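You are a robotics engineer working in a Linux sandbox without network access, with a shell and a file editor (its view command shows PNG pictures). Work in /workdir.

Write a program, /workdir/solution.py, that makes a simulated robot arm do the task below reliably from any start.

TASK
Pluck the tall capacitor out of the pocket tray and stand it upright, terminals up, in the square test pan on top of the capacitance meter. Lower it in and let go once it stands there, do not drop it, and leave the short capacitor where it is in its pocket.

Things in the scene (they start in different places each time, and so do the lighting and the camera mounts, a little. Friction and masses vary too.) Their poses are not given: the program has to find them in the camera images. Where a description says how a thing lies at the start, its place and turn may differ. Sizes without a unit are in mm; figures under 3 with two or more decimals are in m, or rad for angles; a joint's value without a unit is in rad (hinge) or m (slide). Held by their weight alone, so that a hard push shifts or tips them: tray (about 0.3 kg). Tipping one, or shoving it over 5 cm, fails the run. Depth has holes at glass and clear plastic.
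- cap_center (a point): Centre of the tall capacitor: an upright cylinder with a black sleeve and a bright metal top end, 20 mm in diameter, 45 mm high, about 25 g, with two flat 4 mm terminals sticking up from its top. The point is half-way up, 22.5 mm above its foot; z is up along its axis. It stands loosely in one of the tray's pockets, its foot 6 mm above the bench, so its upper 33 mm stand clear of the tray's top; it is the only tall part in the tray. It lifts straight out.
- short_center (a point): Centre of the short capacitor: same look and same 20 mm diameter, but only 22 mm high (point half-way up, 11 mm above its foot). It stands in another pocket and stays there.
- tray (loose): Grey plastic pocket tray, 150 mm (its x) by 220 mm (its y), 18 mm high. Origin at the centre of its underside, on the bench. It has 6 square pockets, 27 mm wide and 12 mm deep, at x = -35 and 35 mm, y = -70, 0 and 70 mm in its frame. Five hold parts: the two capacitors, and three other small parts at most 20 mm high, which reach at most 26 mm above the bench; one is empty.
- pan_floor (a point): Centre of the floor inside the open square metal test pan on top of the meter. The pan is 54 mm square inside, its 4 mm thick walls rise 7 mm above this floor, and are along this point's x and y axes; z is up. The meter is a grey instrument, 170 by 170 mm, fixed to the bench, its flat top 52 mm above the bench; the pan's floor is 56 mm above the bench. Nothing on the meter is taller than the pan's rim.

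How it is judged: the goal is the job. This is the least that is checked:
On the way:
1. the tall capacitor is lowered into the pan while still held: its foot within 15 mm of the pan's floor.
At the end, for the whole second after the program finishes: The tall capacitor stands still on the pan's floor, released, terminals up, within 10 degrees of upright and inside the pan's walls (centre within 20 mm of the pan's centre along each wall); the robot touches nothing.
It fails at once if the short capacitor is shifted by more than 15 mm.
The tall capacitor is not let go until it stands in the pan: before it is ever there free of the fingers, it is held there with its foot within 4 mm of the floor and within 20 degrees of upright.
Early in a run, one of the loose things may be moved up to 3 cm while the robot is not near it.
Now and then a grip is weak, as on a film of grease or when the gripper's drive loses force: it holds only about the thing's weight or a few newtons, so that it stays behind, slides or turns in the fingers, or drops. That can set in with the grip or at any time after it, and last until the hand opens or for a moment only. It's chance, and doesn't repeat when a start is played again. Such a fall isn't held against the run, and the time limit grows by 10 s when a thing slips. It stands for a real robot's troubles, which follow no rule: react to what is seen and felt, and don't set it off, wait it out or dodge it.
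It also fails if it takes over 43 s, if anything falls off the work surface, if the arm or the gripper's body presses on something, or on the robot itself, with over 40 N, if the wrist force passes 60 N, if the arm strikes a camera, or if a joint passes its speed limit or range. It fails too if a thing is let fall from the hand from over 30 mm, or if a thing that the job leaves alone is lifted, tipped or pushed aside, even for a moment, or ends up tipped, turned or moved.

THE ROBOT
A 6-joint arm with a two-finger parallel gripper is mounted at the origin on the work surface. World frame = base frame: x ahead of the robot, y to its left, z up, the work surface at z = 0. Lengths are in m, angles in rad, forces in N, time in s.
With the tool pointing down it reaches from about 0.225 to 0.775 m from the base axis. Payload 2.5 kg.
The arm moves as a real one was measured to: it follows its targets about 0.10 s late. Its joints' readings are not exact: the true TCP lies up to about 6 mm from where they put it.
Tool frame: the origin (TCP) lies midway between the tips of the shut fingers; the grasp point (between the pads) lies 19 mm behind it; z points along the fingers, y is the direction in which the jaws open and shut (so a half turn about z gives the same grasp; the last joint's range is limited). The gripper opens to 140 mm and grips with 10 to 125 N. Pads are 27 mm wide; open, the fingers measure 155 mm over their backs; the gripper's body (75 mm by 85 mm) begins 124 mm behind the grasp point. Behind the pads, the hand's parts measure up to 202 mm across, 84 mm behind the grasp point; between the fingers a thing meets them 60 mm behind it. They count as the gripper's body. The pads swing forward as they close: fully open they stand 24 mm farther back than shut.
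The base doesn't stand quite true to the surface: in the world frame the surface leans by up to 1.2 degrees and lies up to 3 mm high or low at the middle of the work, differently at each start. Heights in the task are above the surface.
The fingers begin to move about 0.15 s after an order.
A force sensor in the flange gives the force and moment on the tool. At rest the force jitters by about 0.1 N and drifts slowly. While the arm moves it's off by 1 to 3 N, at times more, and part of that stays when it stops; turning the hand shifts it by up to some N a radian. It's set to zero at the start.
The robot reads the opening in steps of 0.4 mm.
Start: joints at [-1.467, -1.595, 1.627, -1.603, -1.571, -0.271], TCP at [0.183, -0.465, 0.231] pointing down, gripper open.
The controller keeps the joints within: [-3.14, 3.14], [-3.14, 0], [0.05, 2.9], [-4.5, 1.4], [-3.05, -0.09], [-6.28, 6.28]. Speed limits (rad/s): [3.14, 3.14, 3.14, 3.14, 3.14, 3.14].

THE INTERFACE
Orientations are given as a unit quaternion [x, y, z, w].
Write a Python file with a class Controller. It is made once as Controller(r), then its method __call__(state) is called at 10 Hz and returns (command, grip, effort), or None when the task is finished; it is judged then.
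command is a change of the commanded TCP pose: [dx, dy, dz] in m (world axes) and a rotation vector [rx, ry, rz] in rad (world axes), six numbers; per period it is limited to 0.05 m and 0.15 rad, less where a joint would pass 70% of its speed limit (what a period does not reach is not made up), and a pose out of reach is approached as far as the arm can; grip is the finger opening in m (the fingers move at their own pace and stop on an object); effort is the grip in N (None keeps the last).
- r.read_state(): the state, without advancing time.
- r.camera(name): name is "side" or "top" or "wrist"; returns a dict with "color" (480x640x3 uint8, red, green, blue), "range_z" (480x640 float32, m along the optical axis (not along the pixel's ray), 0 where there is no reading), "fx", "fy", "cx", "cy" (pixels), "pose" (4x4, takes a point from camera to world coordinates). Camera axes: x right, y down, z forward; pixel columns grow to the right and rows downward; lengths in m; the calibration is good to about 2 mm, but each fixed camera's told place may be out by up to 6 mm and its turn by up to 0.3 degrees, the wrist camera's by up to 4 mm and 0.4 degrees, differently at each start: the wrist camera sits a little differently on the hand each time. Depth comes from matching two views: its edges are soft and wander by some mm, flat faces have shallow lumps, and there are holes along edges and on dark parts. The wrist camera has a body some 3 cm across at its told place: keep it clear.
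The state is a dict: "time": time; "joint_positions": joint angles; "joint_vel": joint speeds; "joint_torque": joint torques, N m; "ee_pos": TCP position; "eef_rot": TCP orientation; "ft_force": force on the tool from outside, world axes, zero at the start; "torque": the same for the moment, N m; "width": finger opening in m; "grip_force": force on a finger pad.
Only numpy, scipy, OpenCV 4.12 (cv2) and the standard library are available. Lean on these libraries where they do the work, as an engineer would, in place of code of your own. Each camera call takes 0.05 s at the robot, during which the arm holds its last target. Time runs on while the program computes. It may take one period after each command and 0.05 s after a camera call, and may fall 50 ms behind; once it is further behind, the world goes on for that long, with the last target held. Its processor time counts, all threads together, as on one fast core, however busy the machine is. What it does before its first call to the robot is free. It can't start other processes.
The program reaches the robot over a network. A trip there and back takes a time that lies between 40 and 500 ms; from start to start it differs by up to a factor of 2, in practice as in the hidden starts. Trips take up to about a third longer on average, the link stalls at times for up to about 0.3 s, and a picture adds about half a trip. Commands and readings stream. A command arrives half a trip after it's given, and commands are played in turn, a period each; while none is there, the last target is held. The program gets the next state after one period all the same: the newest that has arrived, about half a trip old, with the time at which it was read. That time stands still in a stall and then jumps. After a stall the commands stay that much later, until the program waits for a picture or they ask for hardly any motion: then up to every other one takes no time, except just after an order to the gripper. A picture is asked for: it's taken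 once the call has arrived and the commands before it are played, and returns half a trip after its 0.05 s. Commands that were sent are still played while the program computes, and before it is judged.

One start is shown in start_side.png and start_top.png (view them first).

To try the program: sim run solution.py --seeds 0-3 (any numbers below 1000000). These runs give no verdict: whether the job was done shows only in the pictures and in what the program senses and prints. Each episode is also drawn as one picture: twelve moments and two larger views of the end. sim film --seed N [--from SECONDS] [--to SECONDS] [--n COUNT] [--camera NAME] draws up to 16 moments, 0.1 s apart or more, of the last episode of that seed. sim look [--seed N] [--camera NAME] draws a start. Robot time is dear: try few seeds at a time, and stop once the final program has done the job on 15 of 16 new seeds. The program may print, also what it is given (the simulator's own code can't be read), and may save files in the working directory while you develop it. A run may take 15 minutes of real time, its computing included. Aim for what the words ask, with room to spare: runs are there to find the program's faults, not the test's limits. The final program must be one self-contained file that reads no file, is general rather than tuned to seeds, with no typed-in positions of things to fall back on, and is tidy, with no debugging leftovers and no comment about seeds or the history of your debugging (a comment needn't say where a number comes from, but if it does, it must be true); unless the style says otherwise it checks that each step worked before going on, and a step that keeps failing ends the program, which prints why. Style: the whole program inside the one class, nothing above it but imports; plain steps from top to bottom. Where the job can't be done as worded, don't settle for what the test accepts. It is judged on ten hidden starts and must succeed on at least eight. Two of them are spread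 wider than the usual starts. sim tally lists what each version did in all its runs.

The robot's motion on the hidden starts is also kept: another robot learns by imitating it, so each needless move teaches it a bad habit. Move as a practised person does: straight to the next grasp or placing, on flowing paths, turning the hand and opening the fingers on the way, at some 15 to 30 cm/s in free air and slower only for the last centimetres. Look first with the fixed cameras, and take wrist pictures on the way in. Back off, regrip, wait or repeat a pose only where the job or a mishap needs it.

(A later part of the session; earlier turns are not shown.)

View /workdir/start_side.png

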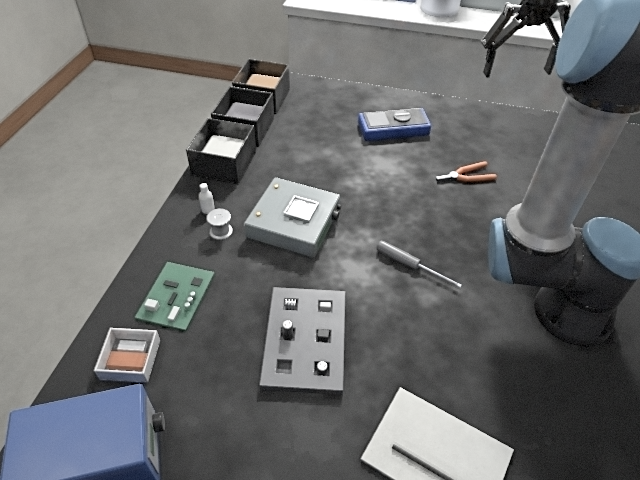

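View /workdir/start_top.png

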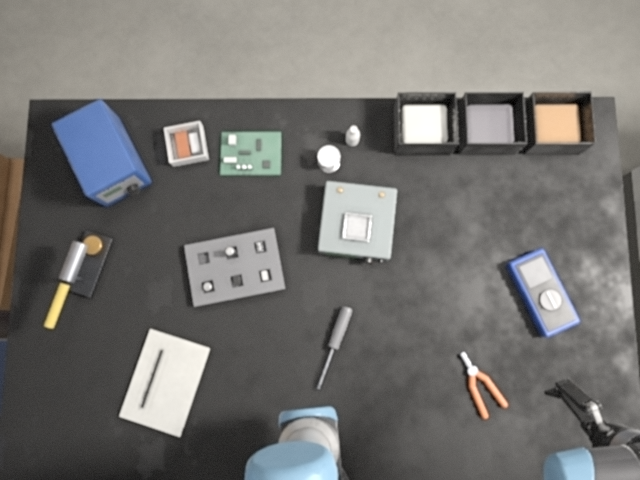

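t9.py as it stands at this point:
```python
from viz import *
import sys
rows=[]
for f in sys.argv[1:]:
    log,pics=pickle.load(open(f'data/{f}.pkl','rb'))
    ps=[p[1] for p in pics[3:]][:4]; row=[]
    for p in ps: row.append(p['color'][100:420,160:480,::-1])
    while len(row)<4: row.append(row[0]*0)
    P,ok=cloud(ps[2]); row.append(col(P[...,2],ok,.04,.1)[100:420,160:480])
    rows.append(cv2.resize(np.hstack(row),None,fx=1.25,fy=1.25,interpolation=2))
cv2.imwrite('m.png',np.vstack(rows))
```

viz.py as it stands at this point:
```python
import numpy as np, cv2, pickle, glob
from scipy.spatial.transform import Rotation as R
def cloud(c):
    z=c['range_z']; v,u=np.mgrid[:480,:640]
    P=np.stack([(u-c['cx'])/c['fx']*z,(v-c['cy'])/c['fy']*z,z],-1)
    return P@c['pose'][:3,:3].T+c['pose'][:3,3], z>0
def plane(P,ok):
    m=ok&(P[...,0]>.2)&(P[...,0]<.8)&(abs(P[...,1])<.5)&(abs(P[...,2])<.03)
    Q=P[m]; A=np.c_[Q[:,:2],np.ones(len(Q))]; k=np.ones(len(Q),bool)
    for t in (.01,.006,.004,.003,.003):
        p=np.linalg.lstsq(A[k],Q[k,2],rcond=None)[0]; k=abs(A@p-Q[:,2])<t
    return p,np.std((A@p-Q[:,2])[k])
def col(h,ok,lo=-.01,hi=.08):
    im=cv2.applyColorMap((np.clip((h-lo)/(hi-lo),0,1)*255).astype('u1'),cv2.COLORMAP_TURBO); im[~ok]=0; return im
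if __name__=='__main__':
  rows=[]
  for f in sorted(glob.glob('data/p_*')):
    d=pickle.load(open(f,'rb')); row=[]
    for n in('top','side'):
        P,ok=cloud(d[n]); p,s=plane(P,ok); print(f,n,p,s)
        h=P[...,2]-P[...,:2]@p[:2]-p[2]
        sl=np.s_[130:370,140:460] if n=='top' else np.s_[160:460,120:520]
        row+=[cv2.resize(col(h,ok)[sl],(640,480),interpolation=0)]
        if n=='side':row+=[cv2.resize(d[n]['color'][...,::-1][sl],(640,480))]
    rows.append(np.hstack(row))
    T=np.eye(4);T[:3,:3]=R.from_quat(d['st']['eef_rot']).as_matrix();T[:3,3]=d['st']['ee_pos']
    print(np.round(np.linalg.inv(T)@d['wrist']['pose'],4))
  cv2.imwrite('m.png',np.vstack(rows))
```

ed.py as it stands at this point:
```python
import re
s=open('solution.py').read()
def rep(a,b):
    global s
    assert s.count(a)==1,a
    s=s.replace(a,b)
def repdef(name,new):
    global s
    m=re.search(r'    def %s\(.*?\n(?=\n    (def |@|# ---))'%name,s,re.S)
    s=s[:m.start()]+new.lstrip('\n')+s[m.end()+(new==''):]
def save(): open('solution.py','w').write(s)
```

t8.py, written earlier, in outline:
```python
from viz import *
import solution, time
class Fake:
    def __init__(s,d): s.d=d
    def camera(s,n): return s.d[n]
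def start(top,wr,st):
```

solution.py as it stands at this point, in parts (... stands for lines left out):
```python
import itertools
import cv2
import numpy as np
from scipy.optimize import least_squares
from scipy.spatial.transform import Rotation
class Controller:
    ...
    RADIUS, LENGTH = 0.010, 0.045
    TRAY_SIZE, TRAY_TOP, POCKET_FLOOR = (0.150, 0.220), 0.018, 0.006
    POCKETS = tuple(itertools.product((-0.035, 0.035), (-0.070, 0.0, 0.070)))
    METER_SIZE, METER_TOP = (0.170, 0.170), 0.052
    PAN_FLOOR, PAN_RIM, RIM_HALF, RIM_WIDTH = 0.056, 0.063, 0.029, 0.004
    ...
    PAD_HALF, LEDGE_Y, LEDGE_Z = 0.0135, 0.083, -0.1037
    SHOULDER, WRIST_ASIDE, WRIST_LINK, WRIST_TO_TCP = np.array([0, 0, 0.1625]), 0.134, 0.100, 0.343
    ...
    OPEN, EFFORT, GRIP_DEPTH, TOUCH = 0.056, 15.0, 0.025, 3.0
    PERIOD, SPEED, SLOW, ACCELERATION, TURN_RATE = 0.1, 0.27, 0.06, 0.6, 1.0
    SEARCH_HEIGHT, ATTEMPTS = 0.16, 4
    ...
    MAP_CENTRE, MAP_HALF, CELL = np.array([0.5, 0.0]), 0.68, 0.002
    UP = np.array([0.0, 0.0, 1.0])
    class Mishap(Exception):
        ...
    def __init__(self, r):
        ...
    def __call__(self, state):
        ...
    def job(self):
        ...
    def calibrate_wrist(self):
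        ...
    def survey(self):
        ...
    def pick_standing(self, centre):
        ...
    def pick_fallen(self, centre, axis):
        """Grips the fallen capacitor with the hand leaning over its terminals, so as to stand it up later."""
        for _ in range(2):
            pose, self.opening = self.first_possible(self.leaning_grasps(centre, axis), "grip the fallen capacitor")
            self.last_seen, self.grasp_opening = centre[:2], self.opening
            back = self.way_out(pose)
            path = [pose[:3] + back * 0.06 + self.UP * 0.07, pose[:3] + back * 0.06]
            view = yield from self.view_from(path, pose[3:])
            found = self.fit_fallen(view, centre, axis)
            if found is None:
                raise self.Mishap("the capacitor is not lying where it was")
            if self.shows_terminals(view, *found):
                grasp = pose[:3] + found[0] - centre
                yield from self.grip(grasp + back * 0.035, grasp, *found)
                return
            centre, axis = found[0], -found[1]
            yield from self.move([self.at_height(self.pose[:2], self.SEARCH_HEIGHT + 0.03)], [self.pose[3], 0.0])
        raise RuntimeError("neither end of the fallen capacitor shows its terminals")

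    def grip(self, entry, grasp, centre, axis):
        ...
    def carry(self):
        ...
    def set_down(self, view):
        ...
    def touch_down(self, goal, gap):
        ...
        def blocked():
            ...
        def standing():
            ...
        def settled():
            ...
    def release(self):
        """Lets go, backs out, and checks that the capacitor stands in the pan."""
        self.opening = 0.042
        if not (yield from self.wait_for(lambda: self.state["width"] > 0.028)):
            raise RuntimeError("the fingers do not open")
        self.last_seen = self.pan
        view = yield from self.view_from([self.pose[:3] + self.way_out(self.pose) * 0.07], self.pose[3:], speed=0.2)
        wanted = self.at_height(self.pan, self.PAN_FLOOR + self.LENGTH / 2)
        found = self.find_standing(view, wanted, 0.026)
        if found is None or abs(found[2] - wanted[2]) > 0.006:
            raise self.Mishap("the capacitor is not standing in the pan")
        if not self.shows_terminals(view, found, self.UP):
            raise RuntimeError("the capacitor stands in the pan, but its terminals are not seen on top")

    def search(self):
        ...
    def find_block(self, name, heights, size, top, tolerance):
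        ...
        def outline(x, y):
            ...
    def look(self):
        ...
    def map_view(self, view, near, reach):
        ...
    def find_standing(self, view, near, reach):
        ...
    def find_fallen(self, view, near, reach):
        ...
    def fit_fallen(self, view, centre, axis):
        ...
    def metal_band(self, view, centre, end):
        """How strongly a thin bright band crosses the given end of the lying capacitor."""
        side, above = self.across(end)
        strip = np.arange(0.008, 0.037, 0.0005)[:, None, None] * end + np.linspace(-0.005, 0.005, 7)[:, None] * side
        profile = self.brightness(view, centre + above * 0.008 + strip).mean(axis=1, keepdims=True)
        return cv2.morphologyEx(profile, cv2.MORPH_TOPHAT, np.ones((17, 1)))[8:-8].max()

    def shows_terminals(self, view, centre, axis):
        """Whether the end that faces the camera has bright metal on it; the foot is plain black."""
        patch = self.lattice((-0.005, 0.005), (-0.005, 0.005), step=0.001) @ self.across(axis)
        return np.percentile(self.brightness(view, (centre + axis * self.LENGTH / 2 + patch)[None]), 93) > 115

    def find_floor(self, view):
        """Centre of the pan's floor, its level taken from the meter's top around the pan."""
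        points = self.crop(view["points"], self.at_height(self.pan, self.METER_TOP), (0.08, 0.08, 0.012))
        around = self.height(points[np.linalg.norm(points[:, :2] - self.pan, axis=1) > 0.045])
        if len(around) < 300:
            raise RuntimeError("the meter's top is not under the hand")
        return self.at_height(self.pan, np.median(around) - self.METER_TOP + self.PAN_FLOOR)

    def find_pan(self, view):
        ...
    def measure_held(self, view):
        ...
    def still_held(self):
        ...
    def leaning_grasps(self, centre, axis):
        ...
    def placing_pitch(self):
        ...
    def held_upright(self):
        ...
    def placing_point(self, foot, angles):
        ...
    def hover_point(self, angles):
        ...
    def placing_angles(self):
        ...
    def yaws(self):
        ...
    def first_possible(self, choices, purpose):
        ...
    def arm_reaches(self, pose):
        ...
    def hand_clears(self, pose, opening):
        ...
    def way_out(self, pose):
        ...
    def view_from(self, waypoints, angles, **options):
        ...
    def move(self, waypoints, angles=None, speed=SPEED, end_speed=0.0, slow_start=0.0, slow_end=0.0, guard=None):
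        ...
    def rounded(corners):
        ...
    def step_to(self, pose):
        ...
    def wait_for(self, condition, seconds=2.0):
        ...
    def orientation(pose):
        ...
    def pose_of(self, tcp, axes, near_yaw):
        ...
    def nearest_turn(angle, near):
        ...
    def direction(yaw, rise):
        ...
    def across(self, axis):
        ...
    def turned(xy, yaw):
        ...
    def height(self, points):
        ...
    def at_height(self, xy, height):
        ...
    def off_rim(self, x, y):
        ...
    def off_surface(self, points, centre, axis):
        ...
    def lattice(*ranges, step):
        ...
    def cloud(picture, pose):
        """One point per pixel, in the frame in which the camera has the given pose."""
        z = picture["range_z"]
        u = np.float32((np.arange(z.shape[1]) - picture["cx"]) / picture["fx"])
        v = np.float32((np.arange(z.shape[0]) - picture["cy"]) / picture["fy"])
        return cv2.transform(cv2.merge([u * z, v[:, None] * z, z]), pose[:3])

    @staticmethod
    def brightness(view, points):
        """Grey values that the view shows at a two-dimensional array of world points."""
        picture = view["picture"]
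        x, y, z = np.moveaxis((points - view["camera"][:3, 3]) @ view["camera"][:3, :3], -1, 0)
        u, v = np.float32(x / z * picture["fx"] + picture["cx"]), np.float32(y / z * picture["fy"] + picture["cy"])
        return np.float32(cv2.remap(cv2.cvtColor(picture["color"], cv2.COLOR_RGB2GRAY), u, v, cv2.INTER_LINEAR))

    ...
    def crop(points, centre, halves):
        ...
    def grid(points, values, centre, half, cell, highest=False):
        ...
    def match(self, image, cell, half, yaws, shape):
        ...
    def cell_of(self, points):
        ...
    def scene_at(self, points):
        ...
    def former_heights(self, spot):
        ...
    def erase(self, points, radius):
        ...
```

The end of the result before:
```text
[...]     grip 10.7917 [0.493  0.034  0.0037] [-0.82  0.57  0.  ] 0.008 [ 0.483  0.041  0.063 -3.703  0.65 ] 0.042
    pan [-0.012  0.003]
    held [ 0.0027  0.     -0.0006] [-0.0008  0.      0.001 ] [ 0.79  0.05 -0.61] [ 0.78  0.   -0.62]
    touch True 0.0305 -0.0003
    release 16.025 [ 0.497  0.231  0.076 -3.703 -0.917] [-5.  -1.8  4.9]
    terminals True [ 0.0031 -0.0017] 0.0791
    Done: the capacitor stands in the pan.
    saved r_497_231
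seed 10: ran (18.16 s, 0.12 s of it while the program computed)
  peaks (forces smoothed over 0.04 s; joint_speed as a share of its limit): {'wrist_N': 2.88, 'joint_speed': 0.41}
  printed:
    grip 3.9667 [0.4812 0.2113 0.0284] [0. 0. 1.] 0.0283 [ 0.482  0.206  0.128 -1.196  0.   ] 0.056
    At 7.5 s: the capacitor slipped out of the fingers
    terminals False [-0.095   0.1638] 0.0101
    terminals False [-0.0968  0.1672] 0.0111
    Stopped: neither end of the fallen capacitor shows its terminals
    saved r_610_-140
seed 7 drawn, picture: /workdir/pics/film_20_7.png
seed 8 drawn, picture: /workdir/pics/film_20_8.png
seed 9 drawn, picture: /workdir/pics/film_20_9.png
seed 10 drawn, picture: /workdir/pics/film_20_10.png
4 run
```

```bash
cd /workdir; python3 t9.py r_504_243 r_615_-260 r_497_231 r_610_-140; python3 - <<'E'
from viz import *
r=[]
for f in ('r_504_243','r_615_-260','r_497_231'):
    log,pics=pickle.load(open(f'data/{f}.pkl','rb')); r.append(cv2.resize(pics[-1][1]['color'][170:330,240:400,::-1],(400,400),interpolation=2))
log,pics=pickle.load(open(f'data/r_610_-140.pkl','rb'))
for p in pics[-2:]: r.append(cv2.resize(p[1]['color'][170:250,280:360,::-1],(400,400),interpolation=2))
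cv2.imwrite('m.png',np.vstack([cv2.imread('m.png'),np.hstack(r)]))
E
```

View /workdir/m.png

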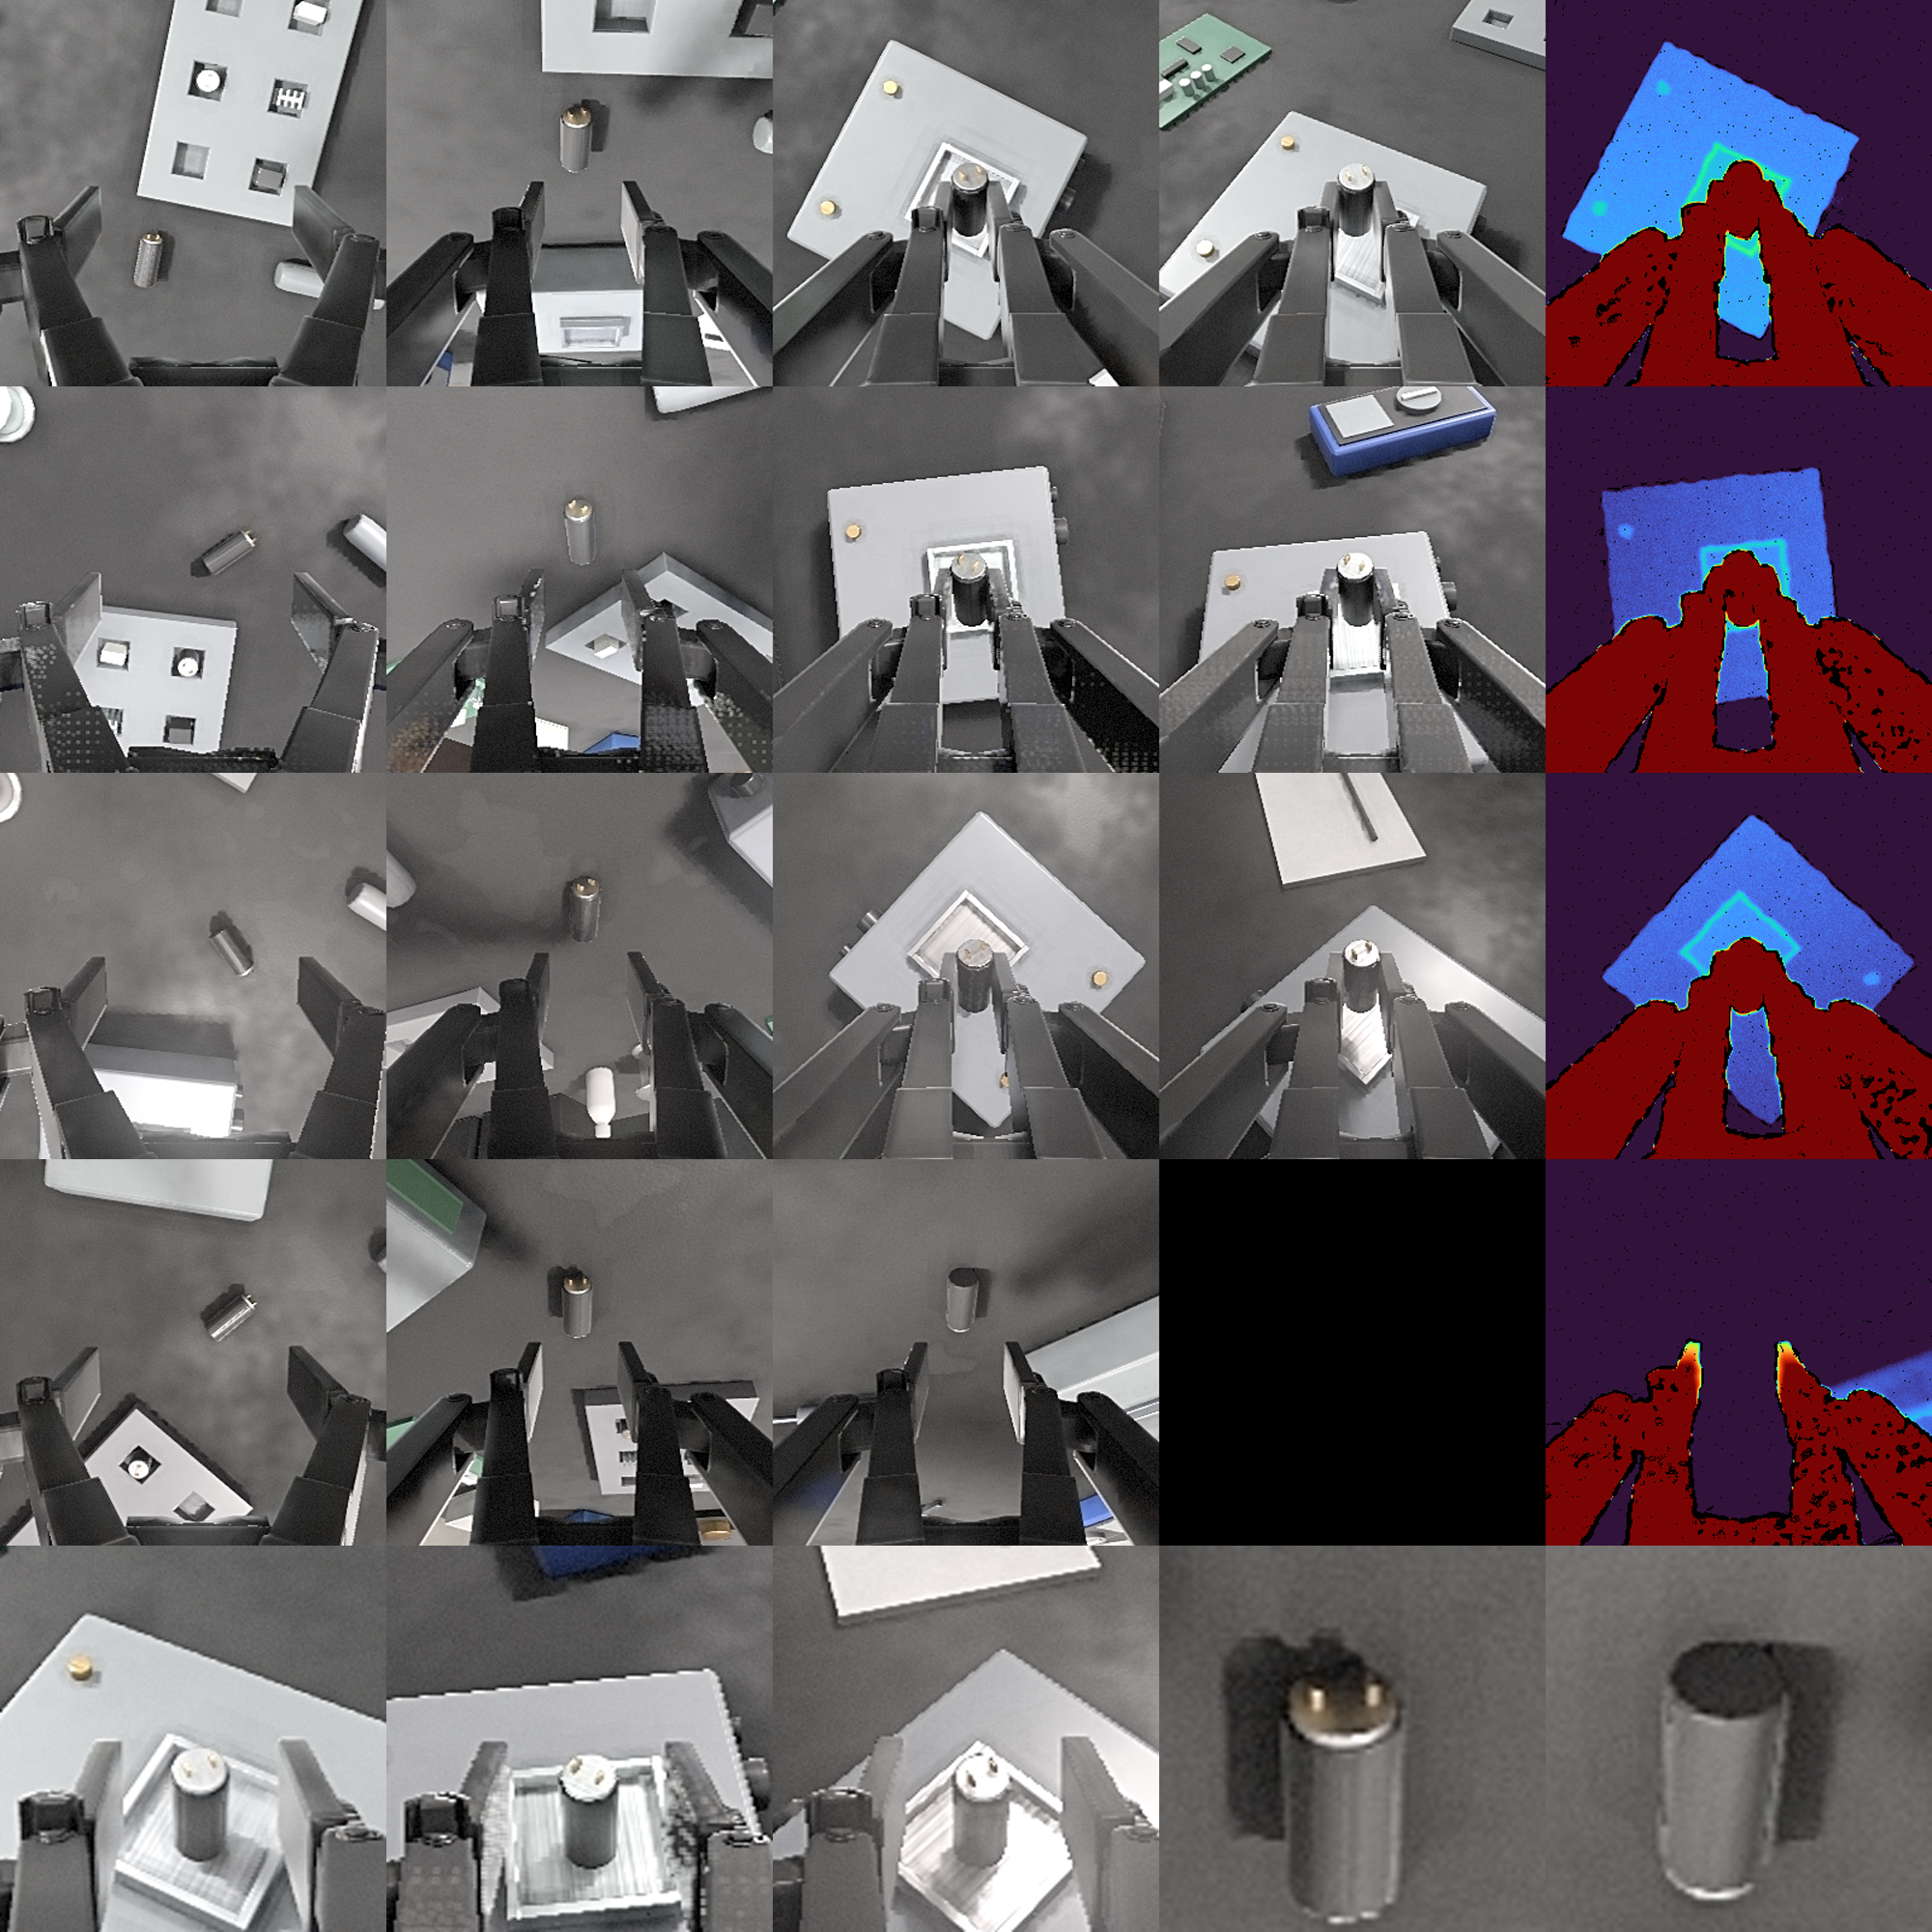

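```bash
cd /workdir; python3 - <<'E'
from ed import *
repdef('shows_terminals','''
    def shows_terminals(self, view, centre, axis):
        """Whether the end that faces the camera has bright metal or brass on it; the foot is plain black."""
        patch = self.lattice((-0.005, 0.005), (-0.005, 0.005), step=0.001) @ self.across(axis)
        face = self.colours(view, (centre + axis * self.LENGTH / 2 + patch)[None])[0]
        whole = view["picture"]["color"][::8, ::8].reshape(-1, 3).astype(float)
        warmth, usual = ((rgb[:, 0] - rgb[:, 2]) / (rgb[:, 0] + rgb[:, 2] + 20) for rgb in (face, whole))
        return np.percentile(face.mean(axis=1), 90) > 130 or np.percentile(warmth, 90) - np.median(usual) > 0.05
''')
rep("profile = self.brightness(view, centre + above * 0.008 + strip).mean(axis=1, keepdims=True)","profile = self.colours(view, centre + above * 0.008 + strip).mean(axis=(1, 2))[:, None]")
rep("def brightness(","def colours(")
rep("Grey values that","Colours that")
rep('cv2.remap(cv2.cvtColor(picture["color"], cv2.COLOR_RGB2GRAY), u, v,','cv2.remap(picture["color"], u, v,')
rep("""        wanted = self.at_height(self.pan, self.PAN_FLOOR + self.LENGTH / 2)
""","""        wanted = self.find_floor(view) + self.UP * self.LENGTH / 2
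""")
rep("abs(found[2] - wanted[2]) > 0.006","abs(found[2] - wanted[2]) > 0.004")
save()
E
cat > t13.py <<'E'
from t8 import *
def feat(c,v,ce,a):
    patch = c.lattice((-0.005, 0.005), (-0.005, 0.005), step=0.001) @ c.across(a)
    face = c.colours(v, (ce + a * .0225 + patch)[None])[0]; whole = v["picture"]["color"][::8, ::8].reshape(-1, 3).astype(float)
    w,u=((r[:,0]-r[:,2])/(r[:,0]+r[:,2]+20) for r in (face,whole)); return np.percentile(face.mean(1),90).round(),(np.percentile(w,90)-np.median(u)).round(3),c.shows_terminals(v,ce,a)
for f in sorted(glob.glob('data/r_*')):
    log,pics=pickle.load(open(f,'rb'))
    c,d,cen=start(pics[1][1],pics[0][1],log[0][0]); Fake.read_state=lambda s:log[0][0]
    d['wrist']=pics[2][1]; v=c.look(); x=c.find_standing(v,cen,.055); print(f,feat(c,v,x,c.UP))
    d['wrist']=pics[3][1]; v=c.look(); r=c.find_fallen(v,v['tcp'],.2)
    if not r: continue
    ce,a=r; print('  band',c.metal_band(v,ce,a),c.metal_band(v,ce,-a))
    for p in pics[4:6 if '610' in f else 5]:
        d['wrist']=p[1]; v=c.look(); ce2,a=c.fit_fallen(v,ce,a); a=a*np.sign(a@(v['camera'][:3,3]-ce2)); print('   face',feat(c,v,ce2,a))
    if len(pics)==8:
        d['wrist']=pics[5][1]; c.find_pan(c.look()); d['wrist']=pics[7][1]; v=c.look(); fl=c.find_floor(v); x=c.find_standing(v,fl,.026); print('   end',x-fl,feat(c,v,x,c.UP))
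E
python3 t13.py | grep -v survey
sed -e "s/^TAG='r'/TAG='n'/" -e '/def tamper/,/^        return out$/d' drop_tail.py > nom_tail.py; cat solution.py log_tail.py nom_tail.py > dev.py; sim run dev.py --seeds 11-16
```

```text
data/r_495_-239.pkl (np.float32(199.0), np.float64(0.027), np.True_)
  band 94.904755 6.857147
   face (np.float32(74.0), np.float64(0.001), np.False_)
data/r_497_231.pkl (np.float32(253.0), np.float64(0.022), np.True_)
  band 99.66666 7.476181
   face (np.float32(158.0), np.float64(0.132), np.True_)
   end [ 0.0031 -0.0017  0.0222] (np.float32(255.0), np.float64(0.011), np.True_)
data/r_503_237.pkl (np.float32(236.0), np.float64(0.023), np.True_)
  band 108.23808 6.8095245
   face (np.float32(202.0), np.float64(0.111), np.True_)
data/r_504_243.pkl (np.float32(235.0), np.float64(0.025), np.True_)
  band 109.7619 4.4761963
   face (np.float32(158.0), np.float64(0.174), np.True_)
data/r_510_-231.pkl (np.float32(255.0), np.float64(0.026), np.True_)
data/r_535_320.pkl (np.float32(253.0), np.float64(0.01), np.True_)
  band 105.95238 6.7142944
   face (np.float32(148.0), np.float64(0.088), np.True_)
data/r_610_-140.pkl (np.float32(255.0), np.float64(-0.007), np.True_)
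  band 113.90477 8.285706
   face (np.float32(77.0), np.float64(0.183), np.True_)
   face (np.float32(67.0), np.float64(0.011), np.False_)
data/r_615_-260.pkl (np.float32(245.0), np.float64(0.016), np.True_)
  band 115.71429 8.714279
   face (np.float32(213.0), np.float64(0.101), np.True_)
   end [-0.0004  0.0026  0.0224] (np.float32(253.0), np.float64(0.032), np.True_)
seed 11: ran (13.01 s, 0.1 s of it while the program computed)
  peaks (forces smoothed over 0.04 s; joint_speed as a share of its limit): {'wrist_N': 15.51, 'joint_speed': 0.26}
  printed:
    grip 4.6083 [0.5068 0.3187 0.018 ] [0. 0. 1.] 0.0289 [ 0.507  0.318  0.12  -1.196  0.   ] 0.056
    pan [0.0045 0.0045]
    held [ 0.      0.     -0.0025] [-0.0019 -0.     -0.0035] [ 0.  0. -1.] [-0.01 -0.   -1.  ]
    touch True 0.0367 0.0004
    release 10.3333 [ 0.447 -0.202  0.067 -1.196  0.   ] [-2.5  2.1 16. ]
    terminals True [ 0.0008 -0.0025] 0.0793
    Done: the capacitor stands in the pan.
    saved n_446_-200
seed 12: ran (11.28 s, 0.15 s of it while the program computed)
  peaks (forces smoothed over 0.04 s; joint_speed as a share of its limit): {'wrist_N': 13.59, 'joint_speed': 0.17}
  printed:
    grip 3.2083 [ 0.5889 -0.2598  0.0278] [0. 0. 1.] 0.0287 [ 0.589 -0.264  0.123 -1.196  0.   ] 0.056
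    pan [-0.003  -0.0045]
    held [-0.      0.     -0.0025] [-0.0009 -0.     -0.0033] [-0.  0. -1.] [-0.01 -0.   -1.  ]
    touch True 0.0383 0.0003
    release 8.625 [ 0.449  0.166  0.069 -1.196  0.   ] [-3.9  0.1 13.9]
    terminals True [ 0.0008 -0.0006] 0.0785
    Done: the capacitor stands in the pan.
    saved n_449_166
seed 13: ran (15.61 s, 0.09 s of it while the program computed)
  peaks (forces smoothed over 0.04 s; joint_speed as a share of its limit): {'wrist_N': 7.44, 'joint_speed': 0.19}
  printed:
    grip 3.425 [ 0.5759 -0.0675  0.023 ] [0. 0. 1.] 0.028 [ 0.578 -0.063  0.133 -1.196  0.   ] 0.056
    At 5.8 s: the capacitor slipped out of the fingers
    grip 7.775 [ 0.5749 -0.068   0.0231] [0. 0. 1.] 0.0281 [ 0.575 -0.068  0.121 -1.196  0.   ] 0.056
    pan [-0.006   0.0045]
    held [-0.      0.     -0.0025] [-0.0019 -0.     -0.0033] [-0.  0. -1.] [ 0.01  0.   -1.  ]
    touch True 0.0383 0.0002
    release 12.9 [ 0.541  0.336  0.072 -1.196  0.   ] [-0.8 -0.4  8.4]
    terminals True [ 0.0013 -0.0014] 0.0777
    Done: the capacitor stands in the pan.
    saved n_540_338
seed 14: ran (11.02 s, 0.1 s of it while the program computed)
  peaks (forces smoothed over 0.04 s; joint_speed as a share of its limit): {'wrist_N': 7.34, 'joint_speed': 0.18}
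  printed:
    grip 2.3333 [ 0.4011 -0.3088  0.0245] [0. 0. 1.] 0.0289 [ 0.398 -0.306  0.121 -1.196  0.   ] 0.056
    pan [ 0.0045 -0.0045]
    held [ 0.      0.     -0.0025] [-0.0016 -0.     -0.0034] [ 0.  0. -1.] [-0.03 -0.   -1.  ]
    touch True 0.0358 0.0002
    release 8.3583 [ 0.58   0.303  0.068 -1.196  0.   ] [-1.4  0.3  8.6]
    terminals True [ 0.0015 -0.0006] 0.0785
    Done: the capacitor stands in the pan.
    saved n_579_304
seed 15: ran (12.07 s, 0.09 s of it while the program computed)
  peaks (forces smoothed over 0.04 s; joint_speed as a share of its limit): {'wrist_N': 9.44, 'joint_speed': 0.22}
  printed:
    grip 4.1583 [0.5989 0.1957 0.0244] [0. 0. 1.] 0.0285 [ 0.599  0.197  0.131 -1.196  0.   ] 0.056
    pan [-0.0015  0.0015]
    held [ 0.      0.     -0.0025] [-0.0005 -0.     -0.0031] [ 0.  0. -1.] [ 0.01  0.   -1.  ]
    touch True 0.036 0.0003
    release 9.45 [ 0.601 -0.127  0.066 -1.196  0.   ] [-2.1  0.4 10. ]
    terminals True [ 0.0007 -0.0012] 0.0791
    Done: the capacitor stands in the pan.
    saved n_600_-126
seed 16: ran (10.9 s, 0.08 s of it while the program computed)
  peaks (forces smoothed over 0.04 s; joint_speed as a share of its limit): {'wrist_N': 11.79, 'joint_speed': 0.2}
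  printed:
    grip 3.0833 [ 0.4902 -0.0996  0.0278] [0. 0. 1.] 0.0294 [ 0.489 -0.112  0.123 -1.196  0.   ] 0.056
    pan [0.     0.0015]
    held [ 0.      0.     -0.0025] [-0.0014 -0.     -0.0031] [ 0.  0. -1.] [-0.01 -0.   -1.  ]
    touch True 0.0356 0.0004
    release 8.15 [ 0.538  0.251  0.071 -1.196  0.   ] [-2.6 -0.7 11.9]
    terminals True [ 0.0013 -0.001 ] 0.079
    Done: the capacitor stands in the pan.
    saved n_538_252
seed 11 drawn, picture: /workdir/pics/film_26_11.png
seed 12 drawn, picture: /workdir/pics/film_26_12.png
seed 13 drawn, picture: /workdir/pics/film_26_13.png
seed 14 drawn, picture: /workdir/pics/film_26_14.png
seed 15 drawn, picture: /workdir/pics/film_26_15.png
seed 16 drawn, picture: /workdir/pics/film_26_16.png
6 run
```

```bash
cd /workdir; python3 - <<'E'
from viz import *
np.set_printoptions(precision=4,suppress=True,linewidth=200)
for f,lim in (('n_449_166',99),('n_540_338',8)):
  log,pics=pickle.load(open(f'data/{f}.pkl','rb')); prev=None
  for st,p,o in log:
    if o is None or st['time']>lim: break
    if lim<99 and st['time']<4: continue
    print(f"{st['time']:.2f}",st['ee_pos'],f"v={np.linalg.norm(o[0][:3])*1e3:.0f}cm/s",st['ft_force'].round(1),round(st['width'],4),round(st['grip_force'],1),o[1])
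  print()
E
sim film --seed 13 --from 4.3 --to 7.5 --n 16 --camera wrist
```

```text
0.00 [ 0.1831 -0.4653  0.2312] v=3cm/s [0. 0. 0.] 0.1399 0.0 0.056
0.57 [ 0.1831 -0.4653  0.2312] v=8cm/s [-0.1 -0.1  0.1] 0.1399 0.0 0.056
0.66 [ 0.1836 -0.465   0.2311] v=14cm/s [-0.6  0.2  0.1] 0.1399 0.0 0.056
0.77 [ 0.1861 -0.4638  0.2307] v=20cm/s [-1.4 -0.4 -0.3] 0.13 0.0 0.056
0.87 [ 0.1928 -0.4605  0.2296] v=25cm/s [-1.5 -0.1 -0.2] 0.1051 0.0 0.056
0.97 [ 0.2047 -0.4547  0.2278] v=26cm/s [-1.8 -0.2 -0. ] 0.0801 0.0 0.056
1.07 [ 0.2233 -0.4456  0.2249] v=26cm/s [-1.7 -0.4 -0.2] 0.0567 0.0 0.056
1.18 [ 0.2448 -0.435   0.2215] v=26cm/s [-1.5  0.2 -0.5] 0.0559 0.0 0.056
1.27 [ 0.2678 -0.4236  0.218 ] v=26cm/s [-0.2  0.3 -0.2] 0.0559 0.0 0.056
1.37 [ 0.2892 -0.413   0.2146] v=26cm/s [-0.7 -0.7  1. ] 0.0559 0.0 0.056
1.48 [ 0.3144 -0.4004  0.2107] v=26cm/s [-0.2  0.4  0.5] 0.0559 0.0 0.056
1.57 [ 0.3358 -0.3898  0.2073] v=26cm/s [-1.5 -0.2  0.5] 0.0559 0.0 0.056
1.66 [ 0.3571 -0.3792  0.204 ] v=26cm/s [-1.2 -0.9  0.7] 0.0559 0.0 0.056
1.77 [ 0.3823 -0.3667  0.2001] v=26cm/s [-1.3 -0.3 -0.5] 0.0559 0.0 0.056
1.87 [ 0.4056 -0.3551  0.1964] v=26cm/s [-0.8 -0.5  0.5] 0.0559 0.0 0.056
1.97 [ 0.4289 -0.3435  0.1928] v=26cm/s [-1.1  1.   0.7] 0.0559 0.0 0.056
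2.06 [ 0.4503 -0.3329  0.1895] v=26cm/s [0.2 0.2 0.3] 0.0559 0.0 0.056
2.16 [ 0.4736 -0.3214  0.1858] v=26cm/s [ 0.3 -0.3 -0. ] 0.0559 0.0 0.056
2.27 [ 0.4989 -0.3088  0.1819] v=23cm/s [-0.3  0.7 -0.2] 0.0559 0.0 0.056
2.37 [ 0.5221 -0.2973  0.1781] v=17cm/s [-0.6 -0.9 -0.8] 0.0559 0.0 0.056
2.48 [ 0.5467 -0.2851  0.1729] v=11cm/s [ 0.3 -0.4  0.4] 0.0559 0.0 0.056
2.58 [ 0.5658 -0.2754  0.1667] v=10cm/s [0.1 0.5 1. ] 0.0559 0.0 0.056
2.67 [ 0.5786 -0.269   0.1599] v=12cm/s [0.5 1.  0.2] 0.0559 0.0 0.056
2.70 [ 0.5818 -0.2673  0.1572] v=7cm/s [-0.3  0.9 -0.5] 0.0559 0.0 0.056
2.70 [ 0.5818 -0.2673  0.1572] v=3cm/s [-0.3  0.9 -0.5] 0.0559 0.0 0.056
3.32 [ 0.5893 -0.2635  0.1226] v=9cm/s [-0.6  0.1  0.5] 0.0559 0.0 0.056
3.42 [ 0.5894 -0.2635  0.1218] v=14cm/s [-0.3  0.2  0.7] 0.0559 0.0 0.056
3.52 [ 0.5894 -0.2633  0.1185] v=18cm/s [-0.6  0.3  1.7] 0.0559 0.0 0.056
3.62 [ 0.5895 -0.2626  0.11  ] v=17cm/s [-0.4 -0.6  1. ] 0.0559 0.0 0.056
3.69 [ 0.5893 -0.2619  0.1012] v=14cm/s [ 0.4 -0.7  1.2] 0.0559 0.0 0.056
3.82 [ 0.5891 -0.2606  0.0805] v=8cm/s [-1.2  0.1  0.2] 0.0559 0.0 0.056
3.91 [ 0.5889 -0.26    0.0649] v=6cm/s [-0.4  1.  -0.7] 0.0559 0.0 0.056
4.02 [ 0.5887 -0.2597  0.0497] v=6cm/s [-0.1  0.9  0.1] 0.0559 0.0 0.056
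4.12 [ 0.5887 -0.2597  0.0406] v=3cm/s [-0.5  0.1  0.2] 0.0559 0.0 0.056
4.22 [ 0.5888 -0.2597  0.0343] v=0cm/s [-0.7  0.6  0.3] 0.0559 0.0 0.0
4.32 [ 0.5888 -0.2597  0.0289] v=0cm/s [-0.4  0.8 -0.6] 0.0559 0.0 0.0
4.42 [ 0.5887 -0.2597  0.0257] v=0cm/s [-0.4  0.2  0.1] 0.0559 0.0 0.0
4.53 [ 0.5888 -0.2597  0.0253] v=0cm/s [-0.6  0.2  0.3] 0.048 0.0 0.0
4.62 [ 0.5889 -0.2598  0.0253] v=0cm/s [-0.8  0.2  0.5] 0.0253 0.0 0.0
4.72 [ 0.5889 -0.2598  0.0254] v=0cm/s [-0.6  0.6  1.2] 0.0189 16.6 0.0
4.81 [ 0.5889 -0.2598  0.0254] v=3cm/s [-0.6  0.4  1.2] 0.0189 16.6 0.0
4.92 [ 0.5889 -0.2598  0.0254] v=6cm/s [-0.5  0.5  1.3] 0.0189 16.6 0.0
5.02 [ 0.5888 -0.2597  0.0256] v=7cm/s [-0.4  0.4 -0.4] 0.0189 16.5 0.0
5.12 [ 0.5887 -0.2597  0.028 ] v=12cm/s [-0.8 -0.3 -0.8] 0.0189 16.5 0.0
5.20 [ 0.5888 -0.2597  0.0322] v=18cm/s [-0.8  0.2 -1.1] 0.0189 16.5 0.0
5.32 [ 0.5887 -0.2597  0.0405] v=17cm/s [-0.9  0.2 -1.7] 0.0189 16.5 0.0
5.42 [ 0.5887 -0.2595  0.0522] v=16cm/s [-1.   0.5 -2.1] 0.0189 16.5 0.0
5.52 [ 0.5883 -0.2581  0.0684] v=18cm/s [-0.1 -0.5 -0.2] 0.0189 16.5 0.0
5.62 [ 0.5866 -0.2524  0.0853] v=23cm/s [-0.2 -0.1 -1.3] 0.0189 16.5 0.0
5.72 [ 0.5837 -0.2434  0.0967] v=26cm/s [-0.1 -1.3 -0.7] 0.0189 16.5 0.0
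5.83 [ 0.5786 -0.2271  0.1068] v=26cm/s [ 0.5 -1.1  0.7] 0.0189 16.5 0.0
5.89 [ 0.5744 -0.2137  0.111 ] v=26cm/s [ 1.  -1.   0.5] 0.0189 16.5 0.0
6.03 [ 0.5644 -0.1819  0.1145] v=26cm/s [-0.4 -0.2 -0.6] 0.0189 16.5 0.0
6.10 [ 0.5584 -0.1632  0.1148] v=26cm/s [-0.  -0.9  1.3] 0.0189 16.5 0.0
6.22 [ 0.5492 -0.134   0.1149] v=26cm/s [-0.8  0.5  1. ] 0.0189 16.5 0.0
6.33 [ 0.5406 -0.1069  0.1149] v=26cm/s [-0.8 -1.3 -0.9] 0.0189 16.5 0.0
6.42 [ 0.5326 -0.0819  0.1149] v=26cm/s [-0.4 -1.2 -1.4] 0.0189 16.5 0.0
6.53 [ 0.5247 -0.057   0.1148] v=26cm/s [-0.4 -0.7 -0.9] 0.0189 16.5 0.0
6.62 [ 0.5174 -0.034   0.1148] v=26cm/s [ 0.1 -0.2 -0.3] 0.0189 16.5 0.0
6.71 [ 0.5101 -0.0111  0.1148] v=26cm/s [-0.8 -1.   0.7] 0.0189 16.5 0.0
6.82 [0.5016 0.0159 0.1148] v=26cm/s [-0.5 -0.4  0. ] 0.0189 16.5 0.0
6.92 [0.493  0.043  0.1148] v=26cm/s [0.  1.  0.3] 0.0189 16.5 0.0
7.02 [0.4857 0.0659 0.1148] v=22cm/s [ 0.2 -0.3 -0.1] 0.0189 16.5 0.0
7.12 [0.4778 0.0908 0.1148] v=17cm/s [-0.3 -0.3 -0.2] 0.0189 16.5 0.0
7.22 [0.47   0.115  0.1147] v=11cm/s [-1.1 -0.5 -0.1] 0.0189 16.5 0.0
7.32 [0.4645 0.1323 0.1142] v=5cm/s [-0.8 -0.3  0.1] 0.0189 16.5 0.0
7.42 [0.4589 0.1497 0.1133] v=6cm/s [ 0.2 -0.4  0.7] 0.0189 16.5 0.0
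7.51 [0.4552 0.1612 0.1121] v=2cm/s [0.2 0.5 0.4] 0.0189 16.5 0.0
7.92 [0.4519 0.171  0.1028] v=7cm/s [-0.3 -0.1  0.3] 0.0189 16.5 0.0
8.01 [0.452  0.1708 0.1025] v=11cm/s [ 0.1 -0.   0.7] 0.0189 16.5 0.0
8.12 [0.4515 0.1698 0.0997] v=7cm/s [-0.4  0.5  0.9] 0.0189 16.5 0.0
8.22 [0.4505 0.1676 0.0924] v=5cm/s [-0.3  1.  -0.1] 0.0189 16.5 0.0
8.32 [0.4496 0.1661 0.0839] v=2cm/s [-0.3 -0.5 -0.3] 0.0189 16.5 0.0
8.42 [0.4493 0.1657 0.0765] v=0cm/s [-0.3  0.1  0.2] 0.0189 16.5 0.0
8.52 [0.4492 0.1656 0.0714] v=0cm/s [-0.2  0.1 -0.6] 0.0189 16.5 0.0
8.62 [0.4496 0.1657 0.0694] v=0cm/s [-3.9  0.1 13.9] 0.0189 17.6 0.042
8.72 [0.4498 0.1657 0.0694] v=0cm/s [-3.6  0.2 13.8] 0.0189 17.6 0.042
8.81 [0.4499 0.1657 0.0694] v=0cm/s [-3.7  0.2 13.8] 0.0189 17.6 0.042
8.92 [0.4496 0.1657 0.0691] v=0cm/s [-0.7 -0.   0.5] 0.0268 0.0 0.042
9.03 [0.4493 0.1656 0.0687] v=2cm/s [-0.3  0.4  0.6] 0.042 0.0 0.042
9.12 [0.4493 0.1656 0.0687] v=7cm/s [-0.3  0.1  0.9] 0.042 0.0 0.042
9.22 [0.4493 0.1656 0.0692] v=12cm/s [-0.4 -0.1  0.4] 0.042 0.0 0.042
9.30 [0.4492 0.1656 0.0712] v=16cm/s [-0.2  0.4 -1. ] 0.042 0.0 0.042
9.42 [0.4492 0.1656 0.0793] v=15cm/s [-1.  0. -1.] 0.042 0.0 0.042
9.53 [0.4492 0.1656 0.0925] v=11cm/s [-0.2 -0.  -1.2] 0.042 0.0 0.042
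9.61 [0.4494 0.1656 0.1055] v=6cm/s [ 0.3  0.4 -0.1] 0.042 0.0 0.042

4.02 [ 0.5766 -0.0664  0.0874] v=14cm/s [ 0.1 -0.3 -0. ] 0.0559 0.0 0.056
4.12 [ 0.5762 -0.0671  0.0688] v=8cm/s [0.5 0.2 0.2] 0.0559 0.0 0.056
4.22 [ 0.5759 -0.0674  0.0541] v=6cm/s [-0.1  0.8 -0.7] 0.0559 0.0 0.056
4.32 [ 0.5757 -0.0674  0.0418] v=6cm/s [0.1 0.7 0.2] 0.0559 0.0 0.056
4.42 [ 0.5758 -0.0674  0.0345] v=3cm/s [ 0.4 -0.5  0.8] 0.0559 0.0 0.056
4.53 [ 0.5759 -0.0675  0.0283] v=0cm/s [0.2 0.3 0.5] 0.0559 0.0 0.0
4.62 [ 0.5758 -0.0675  0.0233] v=0cm/s [ 0.4  0.4 -0.1] 0.0559 0.0 0.0
4.72 [ 0.5757 -0.0675  0.0208] v=0cm/s [-0.1  0.   0.1] 0.0559 0.0 0.0
4.82 [ 0.5758 -0.0675  0.0205] v=0cm/s [0.3 0.  0.3] 0.048 0.0 0.0
4.92 [ 0.5759 -0.0675  0.0205] v=0cm/s [0.2 0.4 0.4] 0.0212 0.0 0.0
5.03 [ 0.576  -0.0675  0.0206] v=0cm/s [0.2 0.2 1.4] 0.0189 16.2 0.0
5.12 [ 0.576  -0.0675  0.0206] v=3cm/s [0.2 0.2 1.3] 0.0189 16.2 0.0
5.22 [ 0.5759 -0.0675  0.0205] v=6cm/s [0.3 0.2 0.2] 0.0197 5.0 0.0
5.32 [ 0.5758 -0.0675  0.021 ] v=7cm/s [0.2 0.2 0. ] 0.02 1.3 0.0
5.42 [ 0.5757 -0.0674  0.024 ] v=12cm/s [ 0.1  0.1 -1.2] 0.02 1.2 0.0
5.52 [ 0.5758 -0.0675  0.0297] v=18cm/s [ 0.3  0.3 -0.3] 0.02 1.0 0.0
5.62 [ 0.5757 -0.0674  0.0374] v=19cm/s [-0.1  0.8 -0.8] 0.0197 0.8 0.0
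5.72 [ 0.5757 -0.0672  0.05  ] v=17cm/s [ 0.5 -0.1 -1.7] 0.0095 0.0 0.0
5.82 [ 0.5758 -0.0658  0.0673] v=2cm/s [-0.3  0.4 -0.6] 0.0 0.0 0.1
5.91 [ 0.5756 -0.061   0.0834] v=7cm/s [-0.7 -0.5  1.3] 0.0 0.0 0.1
6.01 [ 0.5753 -0.0536  0.0965] v=12cm/s [0.4 1.6 1.7] 0.0 0.0 0.1
6.12 [ 0.5747 -0.0516  0.1026] v=16cm/s [ 0.1  0.6 -1. ] 0.0098 0.0 0.1
6.22 [ 0.5746 -0.0514  0.1096] v=12cm/s [ 0.6 -0.2  0.3] 0.0329 0.0 0.1
6.32 [ 0.5746 -0.0516  0.1215] v=7cm/s [ 0.   0.5 -1.1] 0.0578 0.0 0.1
6.42 [ 0.5749 -0.0524  0.1358] v=5cm/s [0.6 0.5 1. ] 0.0828 0.0 0.1
6.51 [ 0.5751 -0.0542  0.1464] v=6cm/s [ 0.5  0.3 -0.1] 0.0998 0.0 0.1
6.62 [ 0.5753 -0.0576  0.1533] v=2cm/s [0.1 0.9 0. ] 0.1002 0.0 0.056
6.78 [ 0.5757 -0.0655  0.155 ] v=3cm/s [ 0.6 -0.5 -0.2] 0.1002 0.0 0.056
7.01 [ 0.5757 -0.0675  0.155 ] v=3cm/s [ 0.4  0.4 -0.1] 0.1002 0.0 0.056
7.11 [ 0.5756 -0.0675  0.1561] v=8cm/s [ 0.6  0.4 -0.3] 0.1002 0.0 0.056
7.21 [ 0.5755 -0.0675  0.1586] v=12cm/s [ 0.4  0.2 -0.2] 0.0816 0.0 0.056
7.31 [ 0.5755 -0.0676  0.1587] v=11cm/s [0.4 0.3 0.4] 0.0575 0.0 0.056
7.42 [ 0.5754 -0.0676  0.153 ] v=6cm/s [-0.1 -0.1  1.3] 0.0559 0.0 0.056
7.50 [ 0.5755 -0.0676  0.1449] v=3cm/s [0.4 0.2 1.5] 0.0559 0.0 0.056
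7.87 [ 0.5751 -0.0675  0.1206] v=9cm/s [0.1 0.6 0.5] 0.0559 0.0 0.056
7.97 [ 0.5753 -0.0676  0.1196] v=15cm/s [0.2 0.1 0.8] 0.0559 0.0 0.056

picture: /workdir/pics/part_0_13.png
```

View /workdir/pics/part_0_13.png

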